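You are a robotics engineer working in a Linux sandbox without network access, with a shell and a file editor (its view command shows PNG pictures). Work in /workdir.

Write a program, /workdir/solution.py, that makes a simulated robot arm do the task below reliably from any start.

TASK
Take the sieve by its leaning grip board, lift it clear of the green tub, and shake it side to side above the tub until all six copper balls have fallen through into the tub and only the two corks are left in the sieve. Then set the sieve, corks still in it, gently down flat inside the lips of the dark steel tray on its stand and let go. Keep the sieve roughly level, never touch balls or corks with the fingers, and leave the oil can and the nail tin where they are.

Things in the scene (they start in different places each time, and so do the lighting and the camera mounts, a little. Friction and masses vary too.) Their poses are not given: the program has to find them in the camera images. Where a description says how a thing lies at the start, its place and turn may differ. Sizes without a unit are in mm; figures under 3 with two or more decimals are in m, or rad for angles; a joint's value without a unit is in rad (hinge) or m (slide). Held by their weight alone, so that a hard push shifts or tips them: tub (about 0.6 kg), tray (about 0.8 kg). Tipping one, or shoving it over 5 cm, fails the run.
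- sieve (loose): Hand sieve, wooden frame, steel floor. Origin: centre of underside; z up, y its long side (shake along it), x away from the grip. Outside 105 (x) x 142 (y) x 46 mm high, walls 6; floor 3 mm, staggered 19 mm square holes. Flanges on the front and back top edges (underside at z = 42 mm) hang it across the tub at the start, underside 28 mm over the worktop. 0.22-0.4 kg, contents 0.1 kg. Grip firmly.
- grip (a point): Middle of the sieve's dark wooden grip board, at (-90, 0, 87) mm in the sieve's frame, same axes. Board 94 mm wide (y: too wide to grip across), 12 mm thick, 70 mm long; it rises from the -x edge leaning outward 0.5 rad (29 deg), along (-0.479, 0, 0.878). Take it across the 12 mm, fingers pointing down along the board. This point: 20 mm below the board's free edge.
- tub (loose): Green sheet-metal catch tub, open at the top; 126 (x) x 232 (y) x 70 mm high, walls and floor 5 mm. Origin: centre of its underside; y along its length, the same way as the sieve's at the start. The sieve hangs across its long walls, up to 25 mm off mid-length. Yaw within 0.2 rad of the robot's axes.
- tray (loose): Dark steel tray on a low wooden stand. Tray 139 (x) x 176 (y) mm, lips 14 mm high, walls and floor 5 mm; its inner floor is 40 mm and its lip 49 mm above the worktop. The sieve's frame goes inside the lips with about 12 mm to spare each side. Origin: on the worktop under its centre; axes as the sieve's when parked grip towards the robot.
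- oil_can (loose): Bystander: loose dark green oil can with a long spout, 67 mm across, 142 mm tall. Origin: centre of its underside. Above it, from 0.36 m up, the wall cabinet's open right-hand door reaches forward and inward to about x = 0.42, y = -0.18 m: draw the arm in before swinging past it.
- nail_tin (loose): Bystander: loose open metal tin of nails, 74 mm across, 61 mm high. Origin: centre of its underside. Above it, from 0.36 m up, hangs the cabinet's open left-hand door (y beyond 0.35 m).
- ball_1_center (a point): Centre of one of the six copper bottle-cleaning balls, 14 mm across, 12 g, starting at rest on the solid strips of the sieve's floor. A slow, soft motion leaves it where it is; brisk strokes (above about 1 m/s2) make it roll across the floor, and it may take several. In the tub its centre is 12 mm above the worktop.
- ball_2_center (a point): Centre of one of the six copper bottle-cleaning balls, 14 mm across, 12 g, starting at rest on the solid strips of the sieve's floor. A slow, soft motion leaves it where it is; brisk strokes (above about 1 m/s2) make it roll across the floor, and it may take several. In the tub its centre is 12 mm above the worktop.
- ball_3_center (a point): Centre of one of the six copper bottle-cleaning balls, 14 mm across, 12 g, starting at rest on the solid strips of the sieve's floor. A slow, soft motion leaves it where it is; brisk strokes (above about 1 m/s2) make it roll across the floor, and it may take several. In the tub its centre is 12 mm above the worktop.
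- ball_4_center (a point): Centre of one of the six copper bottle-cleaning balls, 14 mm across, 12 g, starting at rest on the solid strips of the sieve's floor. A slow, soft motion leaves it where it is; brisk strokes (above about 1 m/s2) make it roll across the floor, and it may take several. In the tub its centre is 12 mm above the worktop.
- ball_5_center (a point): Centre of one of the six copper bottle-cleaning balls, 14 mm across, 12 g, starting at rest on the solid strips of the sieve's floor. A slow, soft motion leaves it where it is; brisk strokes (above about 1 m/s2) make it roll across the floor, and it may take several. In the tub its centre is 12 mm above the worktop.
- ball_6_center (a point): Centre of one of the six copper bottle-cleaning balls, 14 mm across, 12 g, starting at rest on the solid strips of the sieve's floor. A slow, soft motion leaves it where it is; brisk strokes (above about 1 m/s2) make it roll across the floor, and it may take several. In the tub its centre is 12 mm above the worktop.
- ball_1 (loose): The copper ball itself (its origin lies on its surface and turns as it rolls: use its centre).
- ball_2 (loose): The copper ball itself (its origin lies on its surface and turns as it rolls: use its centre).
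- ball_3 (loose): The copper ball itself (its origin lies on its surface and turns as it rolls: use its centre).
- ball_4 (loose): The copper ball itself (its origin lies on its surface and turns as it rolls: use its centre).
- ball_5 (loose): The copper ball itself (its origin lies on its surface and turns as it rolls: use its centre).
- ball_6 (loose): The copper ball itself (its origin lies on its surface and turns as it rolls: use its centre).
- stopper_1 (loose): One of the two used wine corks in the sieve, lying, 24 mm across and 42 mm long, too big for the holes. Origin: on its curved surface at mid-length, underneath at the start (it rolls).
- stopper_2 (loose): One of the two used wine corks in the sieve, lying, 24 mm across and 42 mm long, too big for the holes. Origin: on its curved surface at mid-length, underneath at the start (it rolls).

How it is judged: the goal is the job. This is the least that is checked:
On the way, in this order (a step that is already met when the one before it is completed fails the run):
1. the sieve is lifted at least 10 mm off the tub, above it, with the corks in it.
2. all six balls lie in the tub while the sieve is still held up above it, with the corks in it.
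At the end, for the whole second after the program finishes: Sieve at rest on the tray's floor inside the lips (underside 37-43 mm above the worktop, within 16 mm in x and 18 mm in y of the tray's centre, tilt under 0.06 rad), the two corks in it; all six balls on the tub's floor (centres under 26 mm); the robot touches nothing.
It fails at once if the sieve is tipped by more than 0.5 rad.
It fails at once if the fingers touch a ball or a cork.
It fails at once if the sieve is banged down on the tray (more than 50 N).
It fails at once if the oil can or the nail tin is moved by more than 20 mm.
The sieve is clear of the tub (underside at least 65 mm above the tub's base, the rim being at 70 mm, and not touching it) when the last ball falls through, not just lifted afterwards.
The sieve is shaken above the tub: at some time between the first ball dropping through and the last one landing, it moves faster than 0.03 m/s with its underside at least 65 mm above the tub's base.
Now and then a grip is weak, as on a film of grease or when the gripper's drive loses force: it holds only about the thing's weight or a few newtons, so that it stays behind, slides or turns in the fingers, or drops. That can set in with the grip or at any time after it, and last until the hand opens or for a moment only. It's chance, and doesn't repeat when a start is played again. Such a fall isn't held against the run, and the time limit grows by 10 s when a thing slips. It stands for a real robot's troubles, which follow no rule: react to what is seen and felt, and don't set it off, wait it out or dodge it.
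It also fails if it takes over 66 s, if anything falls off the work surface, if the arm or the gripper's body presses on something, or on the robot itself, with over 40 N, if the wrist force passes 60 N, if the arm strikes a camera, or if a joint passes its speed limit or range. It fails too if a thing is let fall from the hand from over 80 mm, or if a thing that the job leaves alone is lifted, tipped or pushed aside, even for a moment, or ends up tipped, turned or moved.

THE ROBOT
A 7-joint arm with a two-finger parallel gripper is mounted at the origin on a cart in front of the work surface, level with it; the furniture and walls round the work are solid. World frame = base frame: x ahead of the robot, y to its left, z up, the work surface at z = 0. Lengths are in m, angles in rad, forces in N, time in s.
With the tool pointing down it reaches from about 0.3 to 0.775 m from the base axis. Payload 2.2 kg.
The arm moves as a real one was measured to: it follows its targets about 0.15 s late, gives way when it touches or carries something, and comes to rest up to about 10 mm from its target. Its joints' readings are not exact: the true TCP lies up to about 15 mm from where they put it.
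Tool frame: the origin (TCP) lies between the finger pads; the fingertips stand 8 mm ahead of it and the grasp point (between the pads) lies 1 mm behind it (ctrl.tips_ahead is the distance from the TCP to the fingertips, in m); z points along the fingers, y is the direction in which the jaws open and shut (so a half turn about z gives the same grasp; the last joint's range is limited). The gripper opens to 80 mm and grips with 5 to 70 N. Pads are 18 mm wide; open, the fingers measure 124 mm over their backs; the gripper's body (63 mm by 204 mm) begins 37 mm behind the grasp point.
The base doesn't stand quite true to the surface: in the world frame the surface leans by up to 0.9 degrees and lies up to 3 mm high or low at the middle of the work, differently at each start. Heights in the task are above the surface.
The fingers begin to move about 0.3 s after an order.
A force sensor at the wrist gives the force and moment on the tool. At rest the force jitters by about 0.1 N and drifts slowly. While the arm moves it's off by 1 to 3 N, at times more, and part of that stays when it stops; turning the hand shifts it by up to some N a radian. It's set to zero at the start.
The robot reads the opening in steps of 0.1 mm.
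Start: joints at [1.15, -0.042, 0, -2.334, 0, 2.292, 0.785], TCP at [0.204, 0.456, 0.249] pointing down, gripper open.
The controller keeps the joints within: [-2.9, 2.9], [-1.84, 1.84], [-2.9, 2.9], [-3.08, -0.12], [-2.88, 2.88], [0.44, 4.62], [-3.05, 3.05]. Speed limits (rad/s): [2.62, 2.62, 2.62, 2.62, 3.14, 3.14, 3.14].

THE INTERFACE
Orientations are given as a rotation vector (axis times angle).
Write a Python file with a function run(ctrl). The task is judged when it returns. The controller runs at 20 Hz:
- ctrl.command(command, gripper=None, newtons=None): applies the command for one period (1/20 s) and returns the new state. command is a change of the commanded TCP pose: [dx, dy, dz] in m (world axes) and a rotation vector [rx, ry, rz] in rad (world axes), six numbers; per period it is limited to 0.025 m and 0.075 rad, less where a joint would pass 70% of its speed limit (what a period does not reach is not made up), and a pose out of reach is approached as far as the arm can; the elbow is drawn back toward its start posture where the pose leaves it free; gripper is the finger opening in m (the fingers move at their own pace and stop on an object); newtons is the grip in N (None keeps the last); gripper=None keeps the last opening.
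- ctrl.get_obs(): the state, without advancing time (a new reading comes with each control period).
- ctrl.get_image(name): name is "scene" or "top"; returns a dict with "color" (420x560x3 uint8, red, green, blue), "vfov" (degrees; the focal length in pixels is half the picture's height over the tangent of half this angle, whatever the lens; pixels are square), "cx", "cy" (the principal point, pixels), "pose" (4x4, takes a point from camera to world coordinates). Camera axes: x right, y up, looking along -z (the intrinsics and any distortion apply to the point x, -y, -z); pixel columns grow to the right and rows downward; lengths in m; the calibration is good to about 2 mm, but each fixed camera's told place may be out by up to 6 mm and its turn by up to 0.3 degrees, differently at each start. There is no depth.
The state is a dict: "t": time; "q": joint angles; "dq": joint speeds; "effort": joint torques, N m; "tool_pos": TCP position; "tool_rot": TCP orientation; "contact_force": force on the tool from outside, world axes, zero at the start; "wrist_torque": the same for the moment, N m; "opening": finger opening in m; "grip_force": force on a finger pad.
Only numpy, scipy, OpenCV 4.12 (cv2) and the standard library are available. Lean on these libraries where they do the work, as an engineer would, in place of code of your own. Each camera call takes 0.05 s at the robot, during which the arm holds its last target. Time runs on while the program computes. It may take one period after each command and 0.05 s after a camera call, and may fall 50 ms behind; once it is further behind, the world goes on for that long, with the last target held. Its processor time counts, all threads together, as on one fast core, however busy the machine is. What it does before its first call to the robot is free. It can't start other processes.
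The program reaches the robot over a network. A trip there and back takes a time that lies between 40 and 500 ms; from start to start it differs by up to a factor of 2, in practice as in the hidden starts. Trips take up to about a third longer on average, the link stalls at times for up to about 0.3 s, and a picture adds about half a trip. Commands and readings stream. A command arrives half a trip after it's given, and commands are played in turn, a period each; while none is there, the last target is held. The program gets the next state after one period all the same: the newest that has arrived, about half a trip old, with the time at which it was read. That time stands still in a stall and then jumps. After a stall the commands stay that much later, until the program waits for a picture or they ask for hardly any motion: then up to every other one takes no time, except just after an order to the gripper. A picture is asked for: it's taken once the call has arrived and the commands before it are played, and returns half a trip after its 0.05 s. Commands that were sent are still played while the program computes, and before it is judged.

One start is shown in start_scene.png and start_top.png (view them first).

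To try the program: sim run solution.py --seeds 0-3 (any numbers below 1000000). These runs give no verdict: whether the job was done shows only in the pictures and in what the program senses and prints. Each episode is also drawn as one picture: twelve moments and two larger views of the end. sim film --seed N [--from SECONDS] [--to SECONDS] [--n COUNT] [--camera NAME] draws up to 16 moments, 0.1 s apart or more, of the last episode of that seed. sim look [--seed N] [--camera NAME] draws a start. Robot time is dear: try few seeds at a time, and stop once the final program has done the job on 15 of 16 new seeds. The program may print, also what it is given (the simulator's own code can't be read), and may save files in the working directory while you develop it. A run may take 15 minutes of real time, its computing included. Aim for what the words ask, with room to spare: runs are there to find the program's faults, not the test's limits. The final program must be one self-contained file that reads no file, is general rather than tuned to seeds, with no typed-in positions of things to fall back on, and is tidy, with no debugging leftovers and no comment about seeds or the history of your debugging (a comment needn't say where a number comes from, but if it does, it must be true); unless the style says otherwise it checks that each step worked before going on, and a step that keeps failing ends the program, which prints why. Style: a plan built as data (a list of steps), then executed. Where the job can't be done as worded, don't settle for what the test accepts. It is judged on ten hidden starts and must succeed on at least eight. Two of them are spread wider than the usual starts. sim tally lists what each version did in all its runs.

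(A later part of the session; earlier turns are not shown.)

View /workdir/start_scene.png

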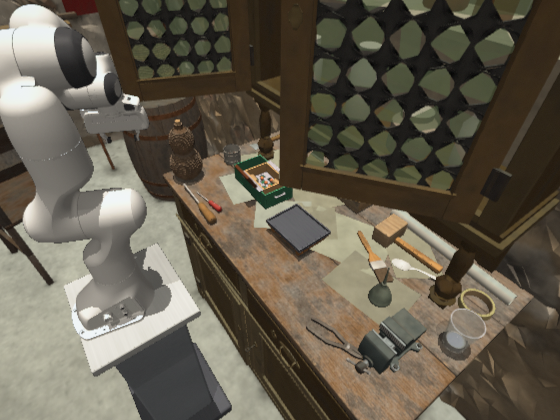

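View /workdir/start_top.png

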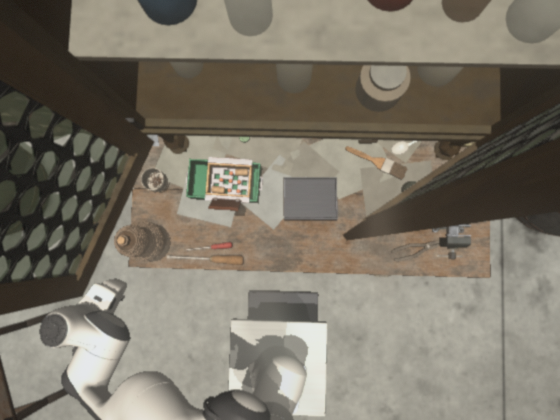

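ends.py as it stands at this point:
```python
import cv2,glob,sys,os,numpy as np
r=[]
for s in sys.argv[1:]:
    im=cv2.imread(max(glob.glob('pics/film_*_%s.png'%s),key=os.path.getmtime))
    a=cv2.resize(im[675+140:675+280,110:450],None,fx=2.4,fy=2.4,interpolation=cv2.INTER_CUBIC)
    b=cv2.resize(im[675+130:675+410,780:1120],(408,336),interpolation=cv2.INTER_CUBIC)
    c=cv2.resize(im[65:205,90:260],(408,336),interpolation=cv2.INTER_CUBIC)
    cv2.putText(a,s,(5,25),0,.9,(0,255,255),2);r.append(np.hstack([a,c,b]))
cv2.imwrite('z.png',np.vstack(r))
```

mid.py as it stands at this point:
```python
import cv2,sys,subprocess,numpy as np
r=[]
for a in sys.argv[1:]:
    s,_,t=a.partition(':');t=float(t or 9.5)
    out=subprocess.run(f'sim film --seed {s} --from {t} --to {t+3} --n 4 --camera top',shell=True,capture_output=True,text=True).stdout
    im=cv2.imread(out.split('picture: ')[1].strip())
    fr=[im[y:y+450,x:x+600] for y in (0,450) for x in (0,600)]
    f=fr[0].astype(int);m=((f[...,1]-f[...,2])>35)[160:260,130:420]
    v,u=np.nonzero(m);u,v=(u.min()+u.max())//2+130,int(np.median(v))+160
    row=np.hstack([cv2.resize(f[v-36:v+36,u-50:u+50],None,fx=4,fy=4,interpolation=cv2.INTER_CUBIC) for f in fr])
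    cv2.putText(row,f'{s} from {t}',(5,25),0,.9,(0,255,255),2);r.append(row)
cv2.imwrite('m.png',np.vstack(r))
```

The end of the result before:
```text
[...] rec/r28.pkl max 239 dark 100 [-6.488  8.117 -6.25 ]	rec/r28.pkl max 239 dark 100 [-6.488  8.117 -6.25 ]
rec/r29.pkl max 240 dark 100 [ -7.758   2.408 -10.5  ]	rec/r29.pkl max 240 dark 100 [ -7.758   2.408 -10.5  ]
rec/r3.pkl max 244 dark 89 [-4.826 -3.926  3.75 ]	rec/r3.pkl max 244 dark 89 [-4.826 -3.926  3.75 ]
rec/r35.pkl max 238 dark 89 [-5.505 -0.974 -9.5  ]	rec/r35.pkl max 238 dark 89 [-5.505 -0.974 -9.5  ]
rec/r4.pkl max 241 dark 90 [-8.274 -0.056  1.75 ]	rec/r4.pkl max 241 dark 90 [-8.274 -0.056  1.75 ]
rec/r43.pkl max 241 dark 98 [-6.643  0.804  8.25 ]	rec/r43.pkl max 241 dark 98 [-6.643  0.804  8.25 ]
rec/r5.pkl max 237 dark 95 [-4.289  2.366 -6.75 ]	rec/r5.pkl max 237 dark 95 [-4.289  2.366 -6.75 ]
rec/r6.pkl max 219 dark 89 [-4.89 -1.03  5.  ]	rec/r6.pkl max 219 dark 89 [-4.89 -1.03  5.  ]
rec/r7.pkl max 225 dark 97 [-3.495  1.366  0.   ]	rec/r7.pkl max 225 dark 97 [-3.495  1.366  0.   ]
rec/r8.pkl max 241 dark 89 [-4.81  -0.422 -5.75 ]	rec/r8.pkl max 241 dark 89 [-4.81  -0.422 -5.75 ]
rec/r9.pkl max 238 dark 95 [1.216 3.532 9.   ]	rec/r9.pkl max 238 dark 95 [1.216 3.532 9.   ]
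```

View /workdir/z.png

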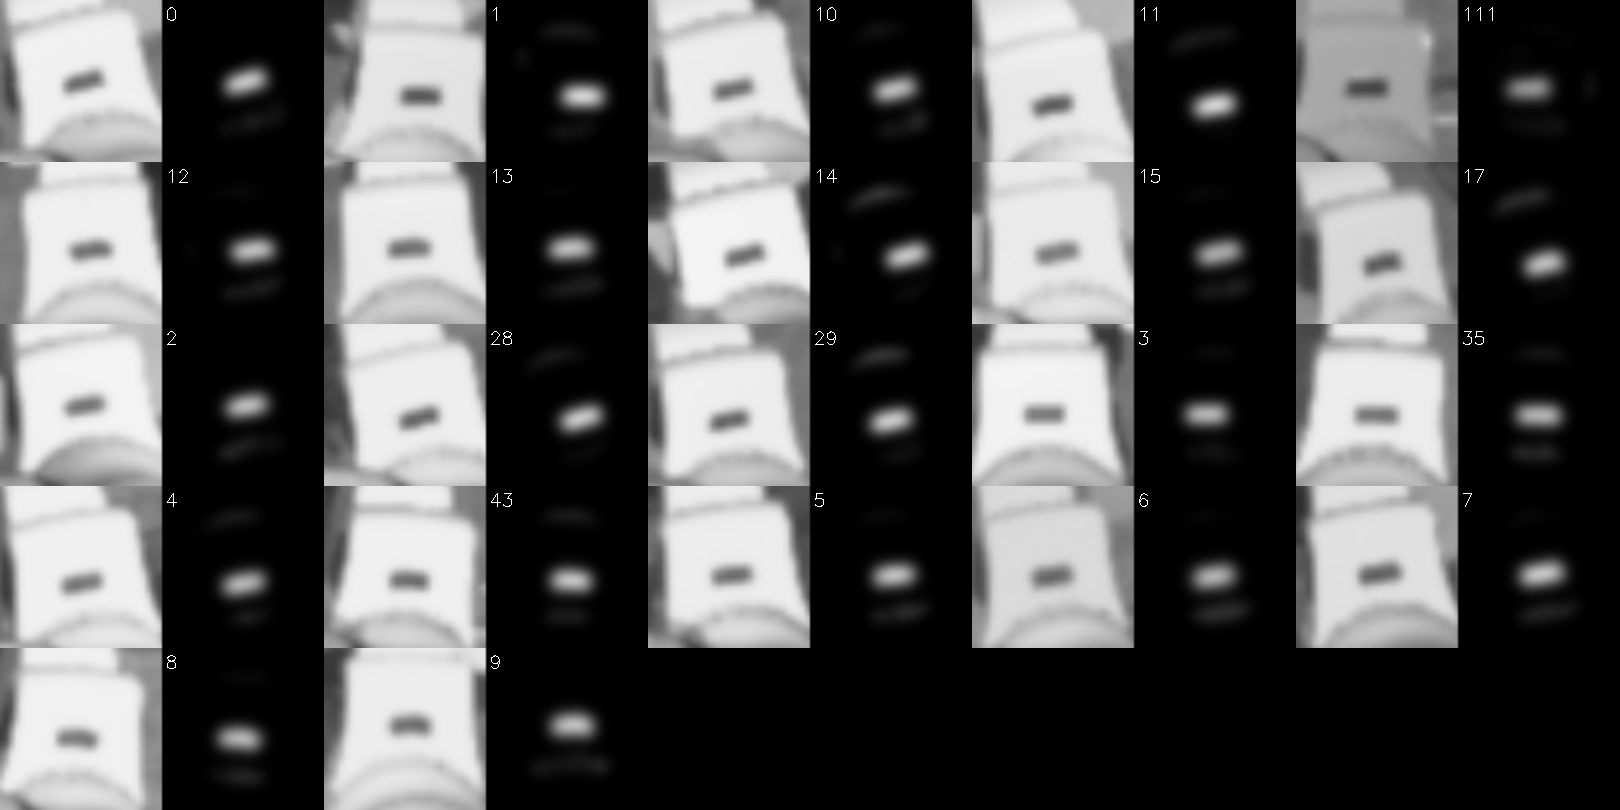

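```bash
cd /workdir && md5sum solution.py; sim run solution.py --seeds 200-203 | grep -v drawn; python3 ends.py 200 201 202 203; python3 mid.py 200 201 202 203
```

View /workdir/z.png

View /workdir/m.png

```text
534fca06ac5245adf8a5ca00e3989967  solution.py
seed 200: ran (34.51 s, 0.43 s of it while the program computed)
  peaks (forces smoothed over 0.04 s; joint_speed as a share of its limit): {'wrist_N': 6.76, 'joint_speed': 0.39}
  printed:
    The sieve is on the tray; 6 of 6 balls show in the tub.
seed 201: ran (35.9 s, 0.44 s of it while the program computed)
  peaks (forces smoothed over 0.04 s; joint_speed as a share of its limit): {'wrist_N': 5.04, 'joint_speed': 0.39}
  printed:
    The sieve is on the tray; 6 of 6 balls show in the tub.
seed 202: ran (34.66 s, 0.42 s of it while the program computed)
  peaks (forces smoothed over 0.04 s; joint_speed as a share of its limit): {'wrist_N': 5.14, 'joint_speed': 0.62}
  printed:
    The sieve is on the tray; 6 of 6 balls show in the tub.
seed 203: ran (34.37 s, 0.43 s of it while the program computed)
  peaks (forces smoothed over 0.04 s; joint_speed as a share of its limit): {'wrist_N': 6.73, 'joint_speed': 0.42}
  printed:
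    The sieve is on the tray; 6 of 6 balls show in the tub.
4 run
```

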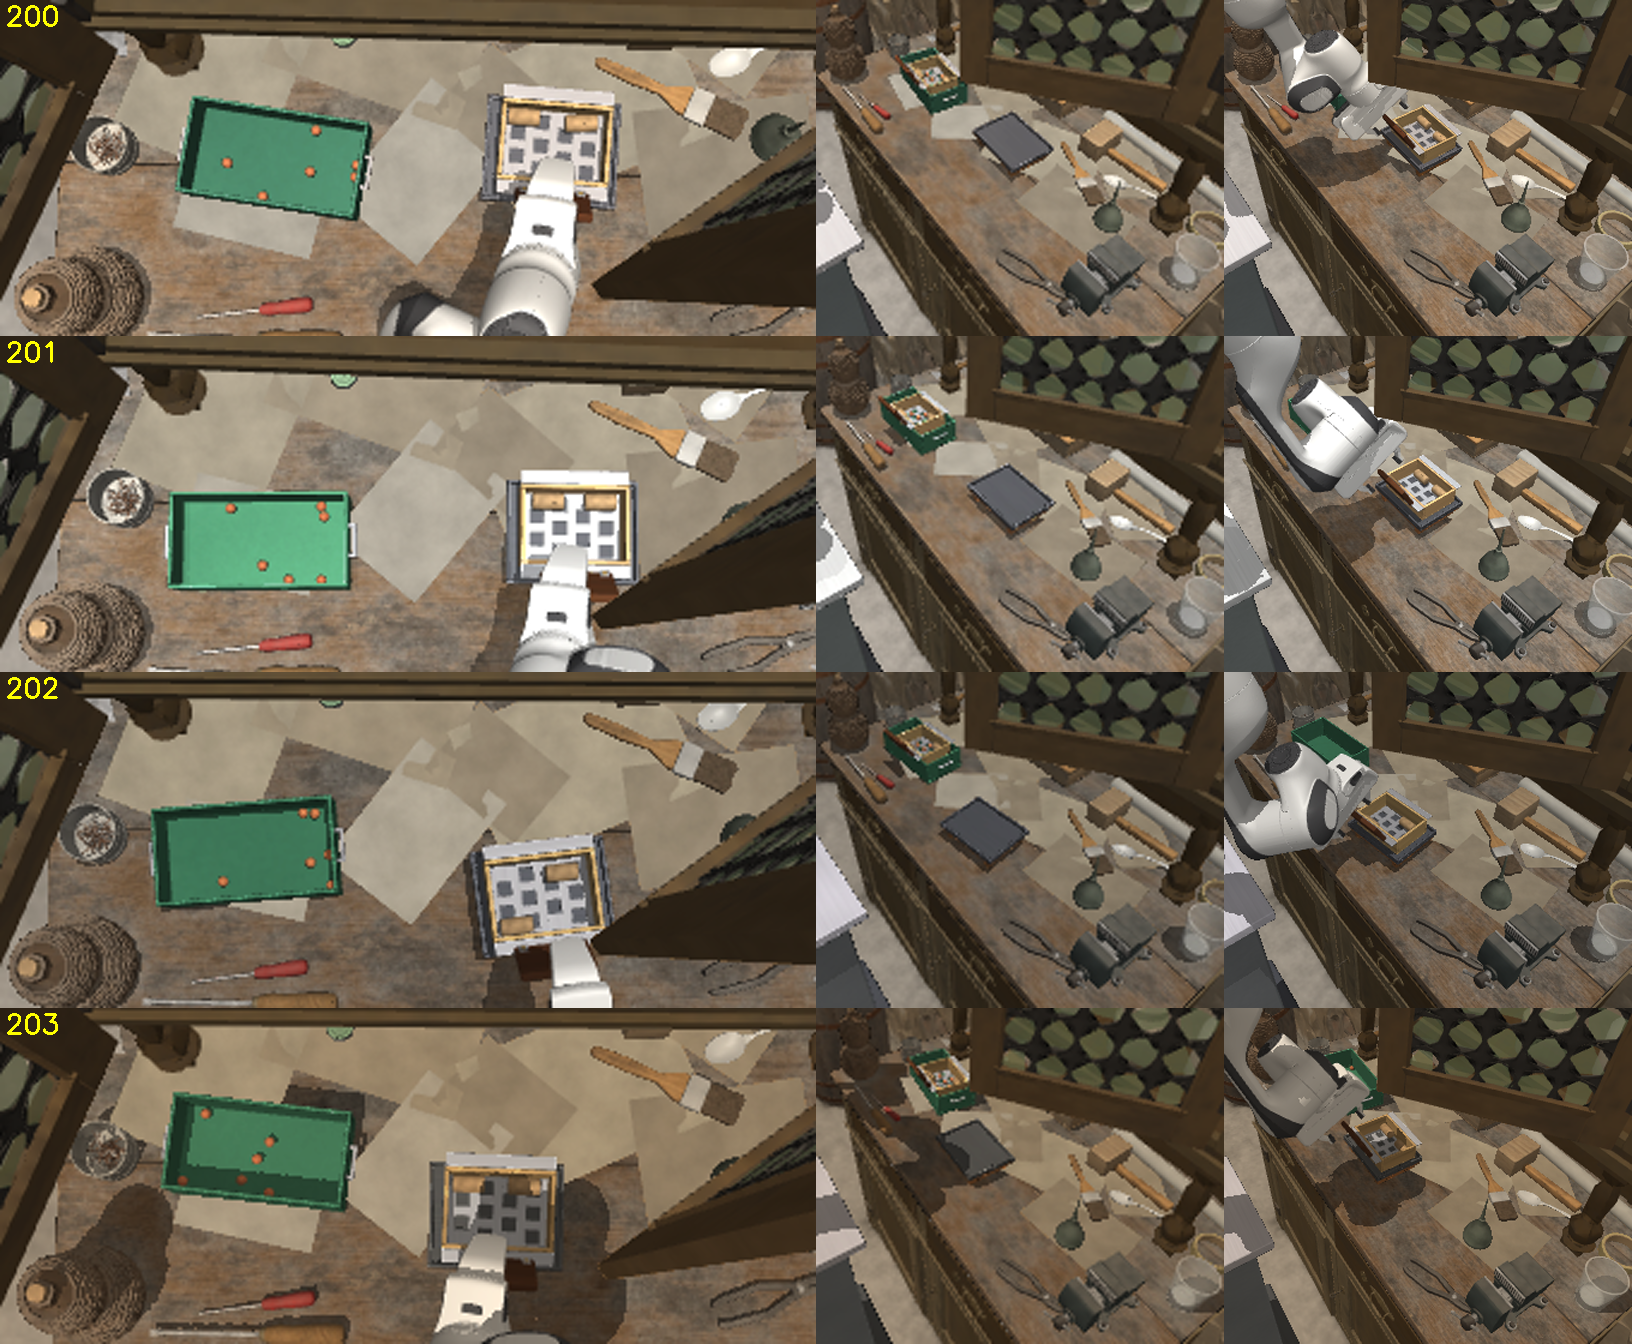

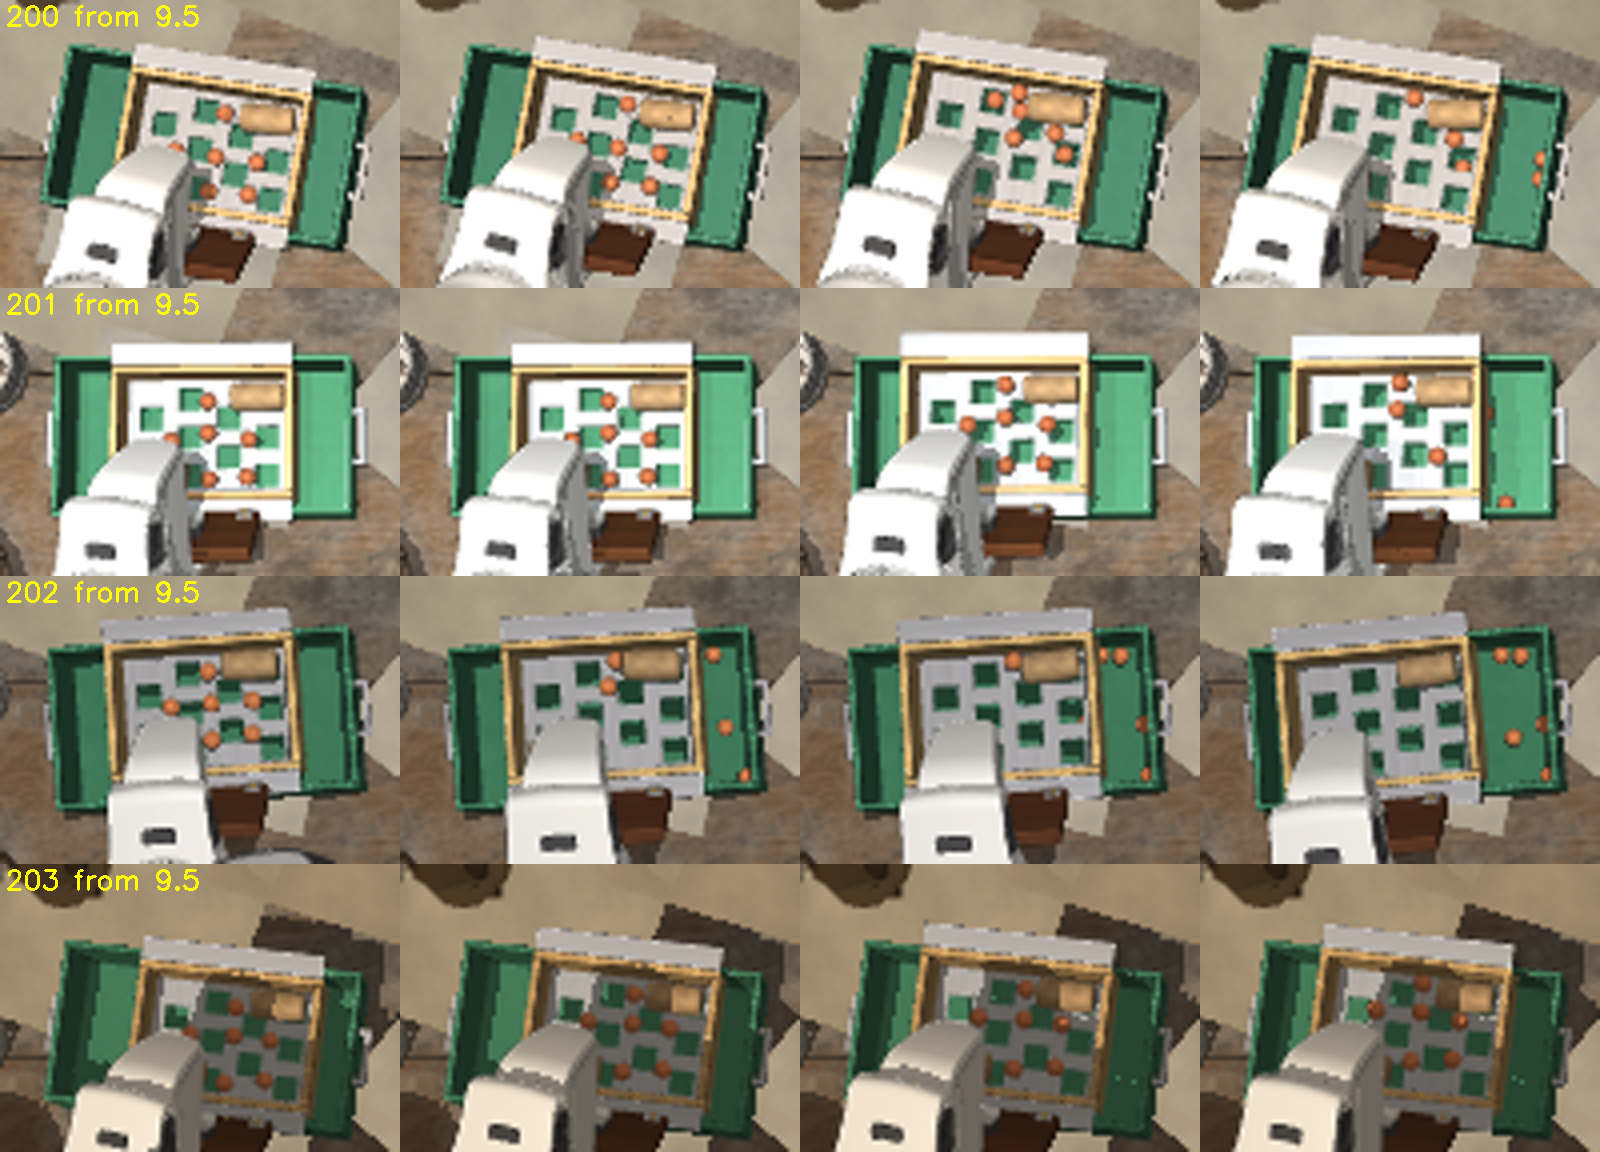

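```bash
cd /workdir && sim run solution.py --seeds 204-209 | grep -v drawn; python3 ends.py 204 205 206 207 208 209; python3 mid.py 204 205 206 207 208 209
```

View /workdir/z.png

View /workdir/m.png

```text
seed 204: ran (33.53 s, 0.42 s of it while the program computed)
  peaks (forces smoothed over 0.04 s; joint_speed as a share of its limit): {'wrist_N': 6.16, 'joint_speed': 0.59}
  printed:
    The sieve is on the tray; 6 of 6 balls show in the tub.
seed 205: ran (31.75 s, 0.44 s of it while the program computed)
  peaks (forces smoothed over 0.04 s; joint_speed as a share of its limit): {'wrist_N': 5.81, 'joint_speed': 0.36}
  printed:
    The sieve is on the tray; 6 of 6 balls show in the tub.
seed 206: ran (32.61 s, 0.44 s of it while the program computed)
  peaks (forces smoothed over 0.04 s; joint_speed as a share of its limit): {'wrist_N': 6.46, 'joint_speed': 0.42}
  printed:
    The sieve is on the tray; 6 of 6 balls show in the tub.
seed 207: ran (32.82 s, 0.42 s of it while the program computed)
  peaks (forces smoothed over 0.04 s; joint_speed as a share of its limit): {'wrist_N': 6.38, 'joint_speed': 0.39}
  printed:
    The sieve is on the tray; 6 of 6 balls show in the tub.
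seed 208: ran (35.31 s, 0.42 s of it while the program computed)
  peaks (forces smoothed over 0.04 s; joint_speed as a share of its limit): {'wrist_N': 6.59, 'joint_speed': 0.46}
  printed:
    The sieve is on the tray; 6 of 6 balls show in the tub.
seed 209: ran (34.54 s, 0.42 s of it while the program computed)
  peaks (forces smoothed over 0.04 s; joint_speed as a share of its limit): {'wrist_N': 5.51, 'joint_speed': 0.39}
  printed:
    The sieve is on the tray; 6 of 6 balls show in the tub.
6 run
```

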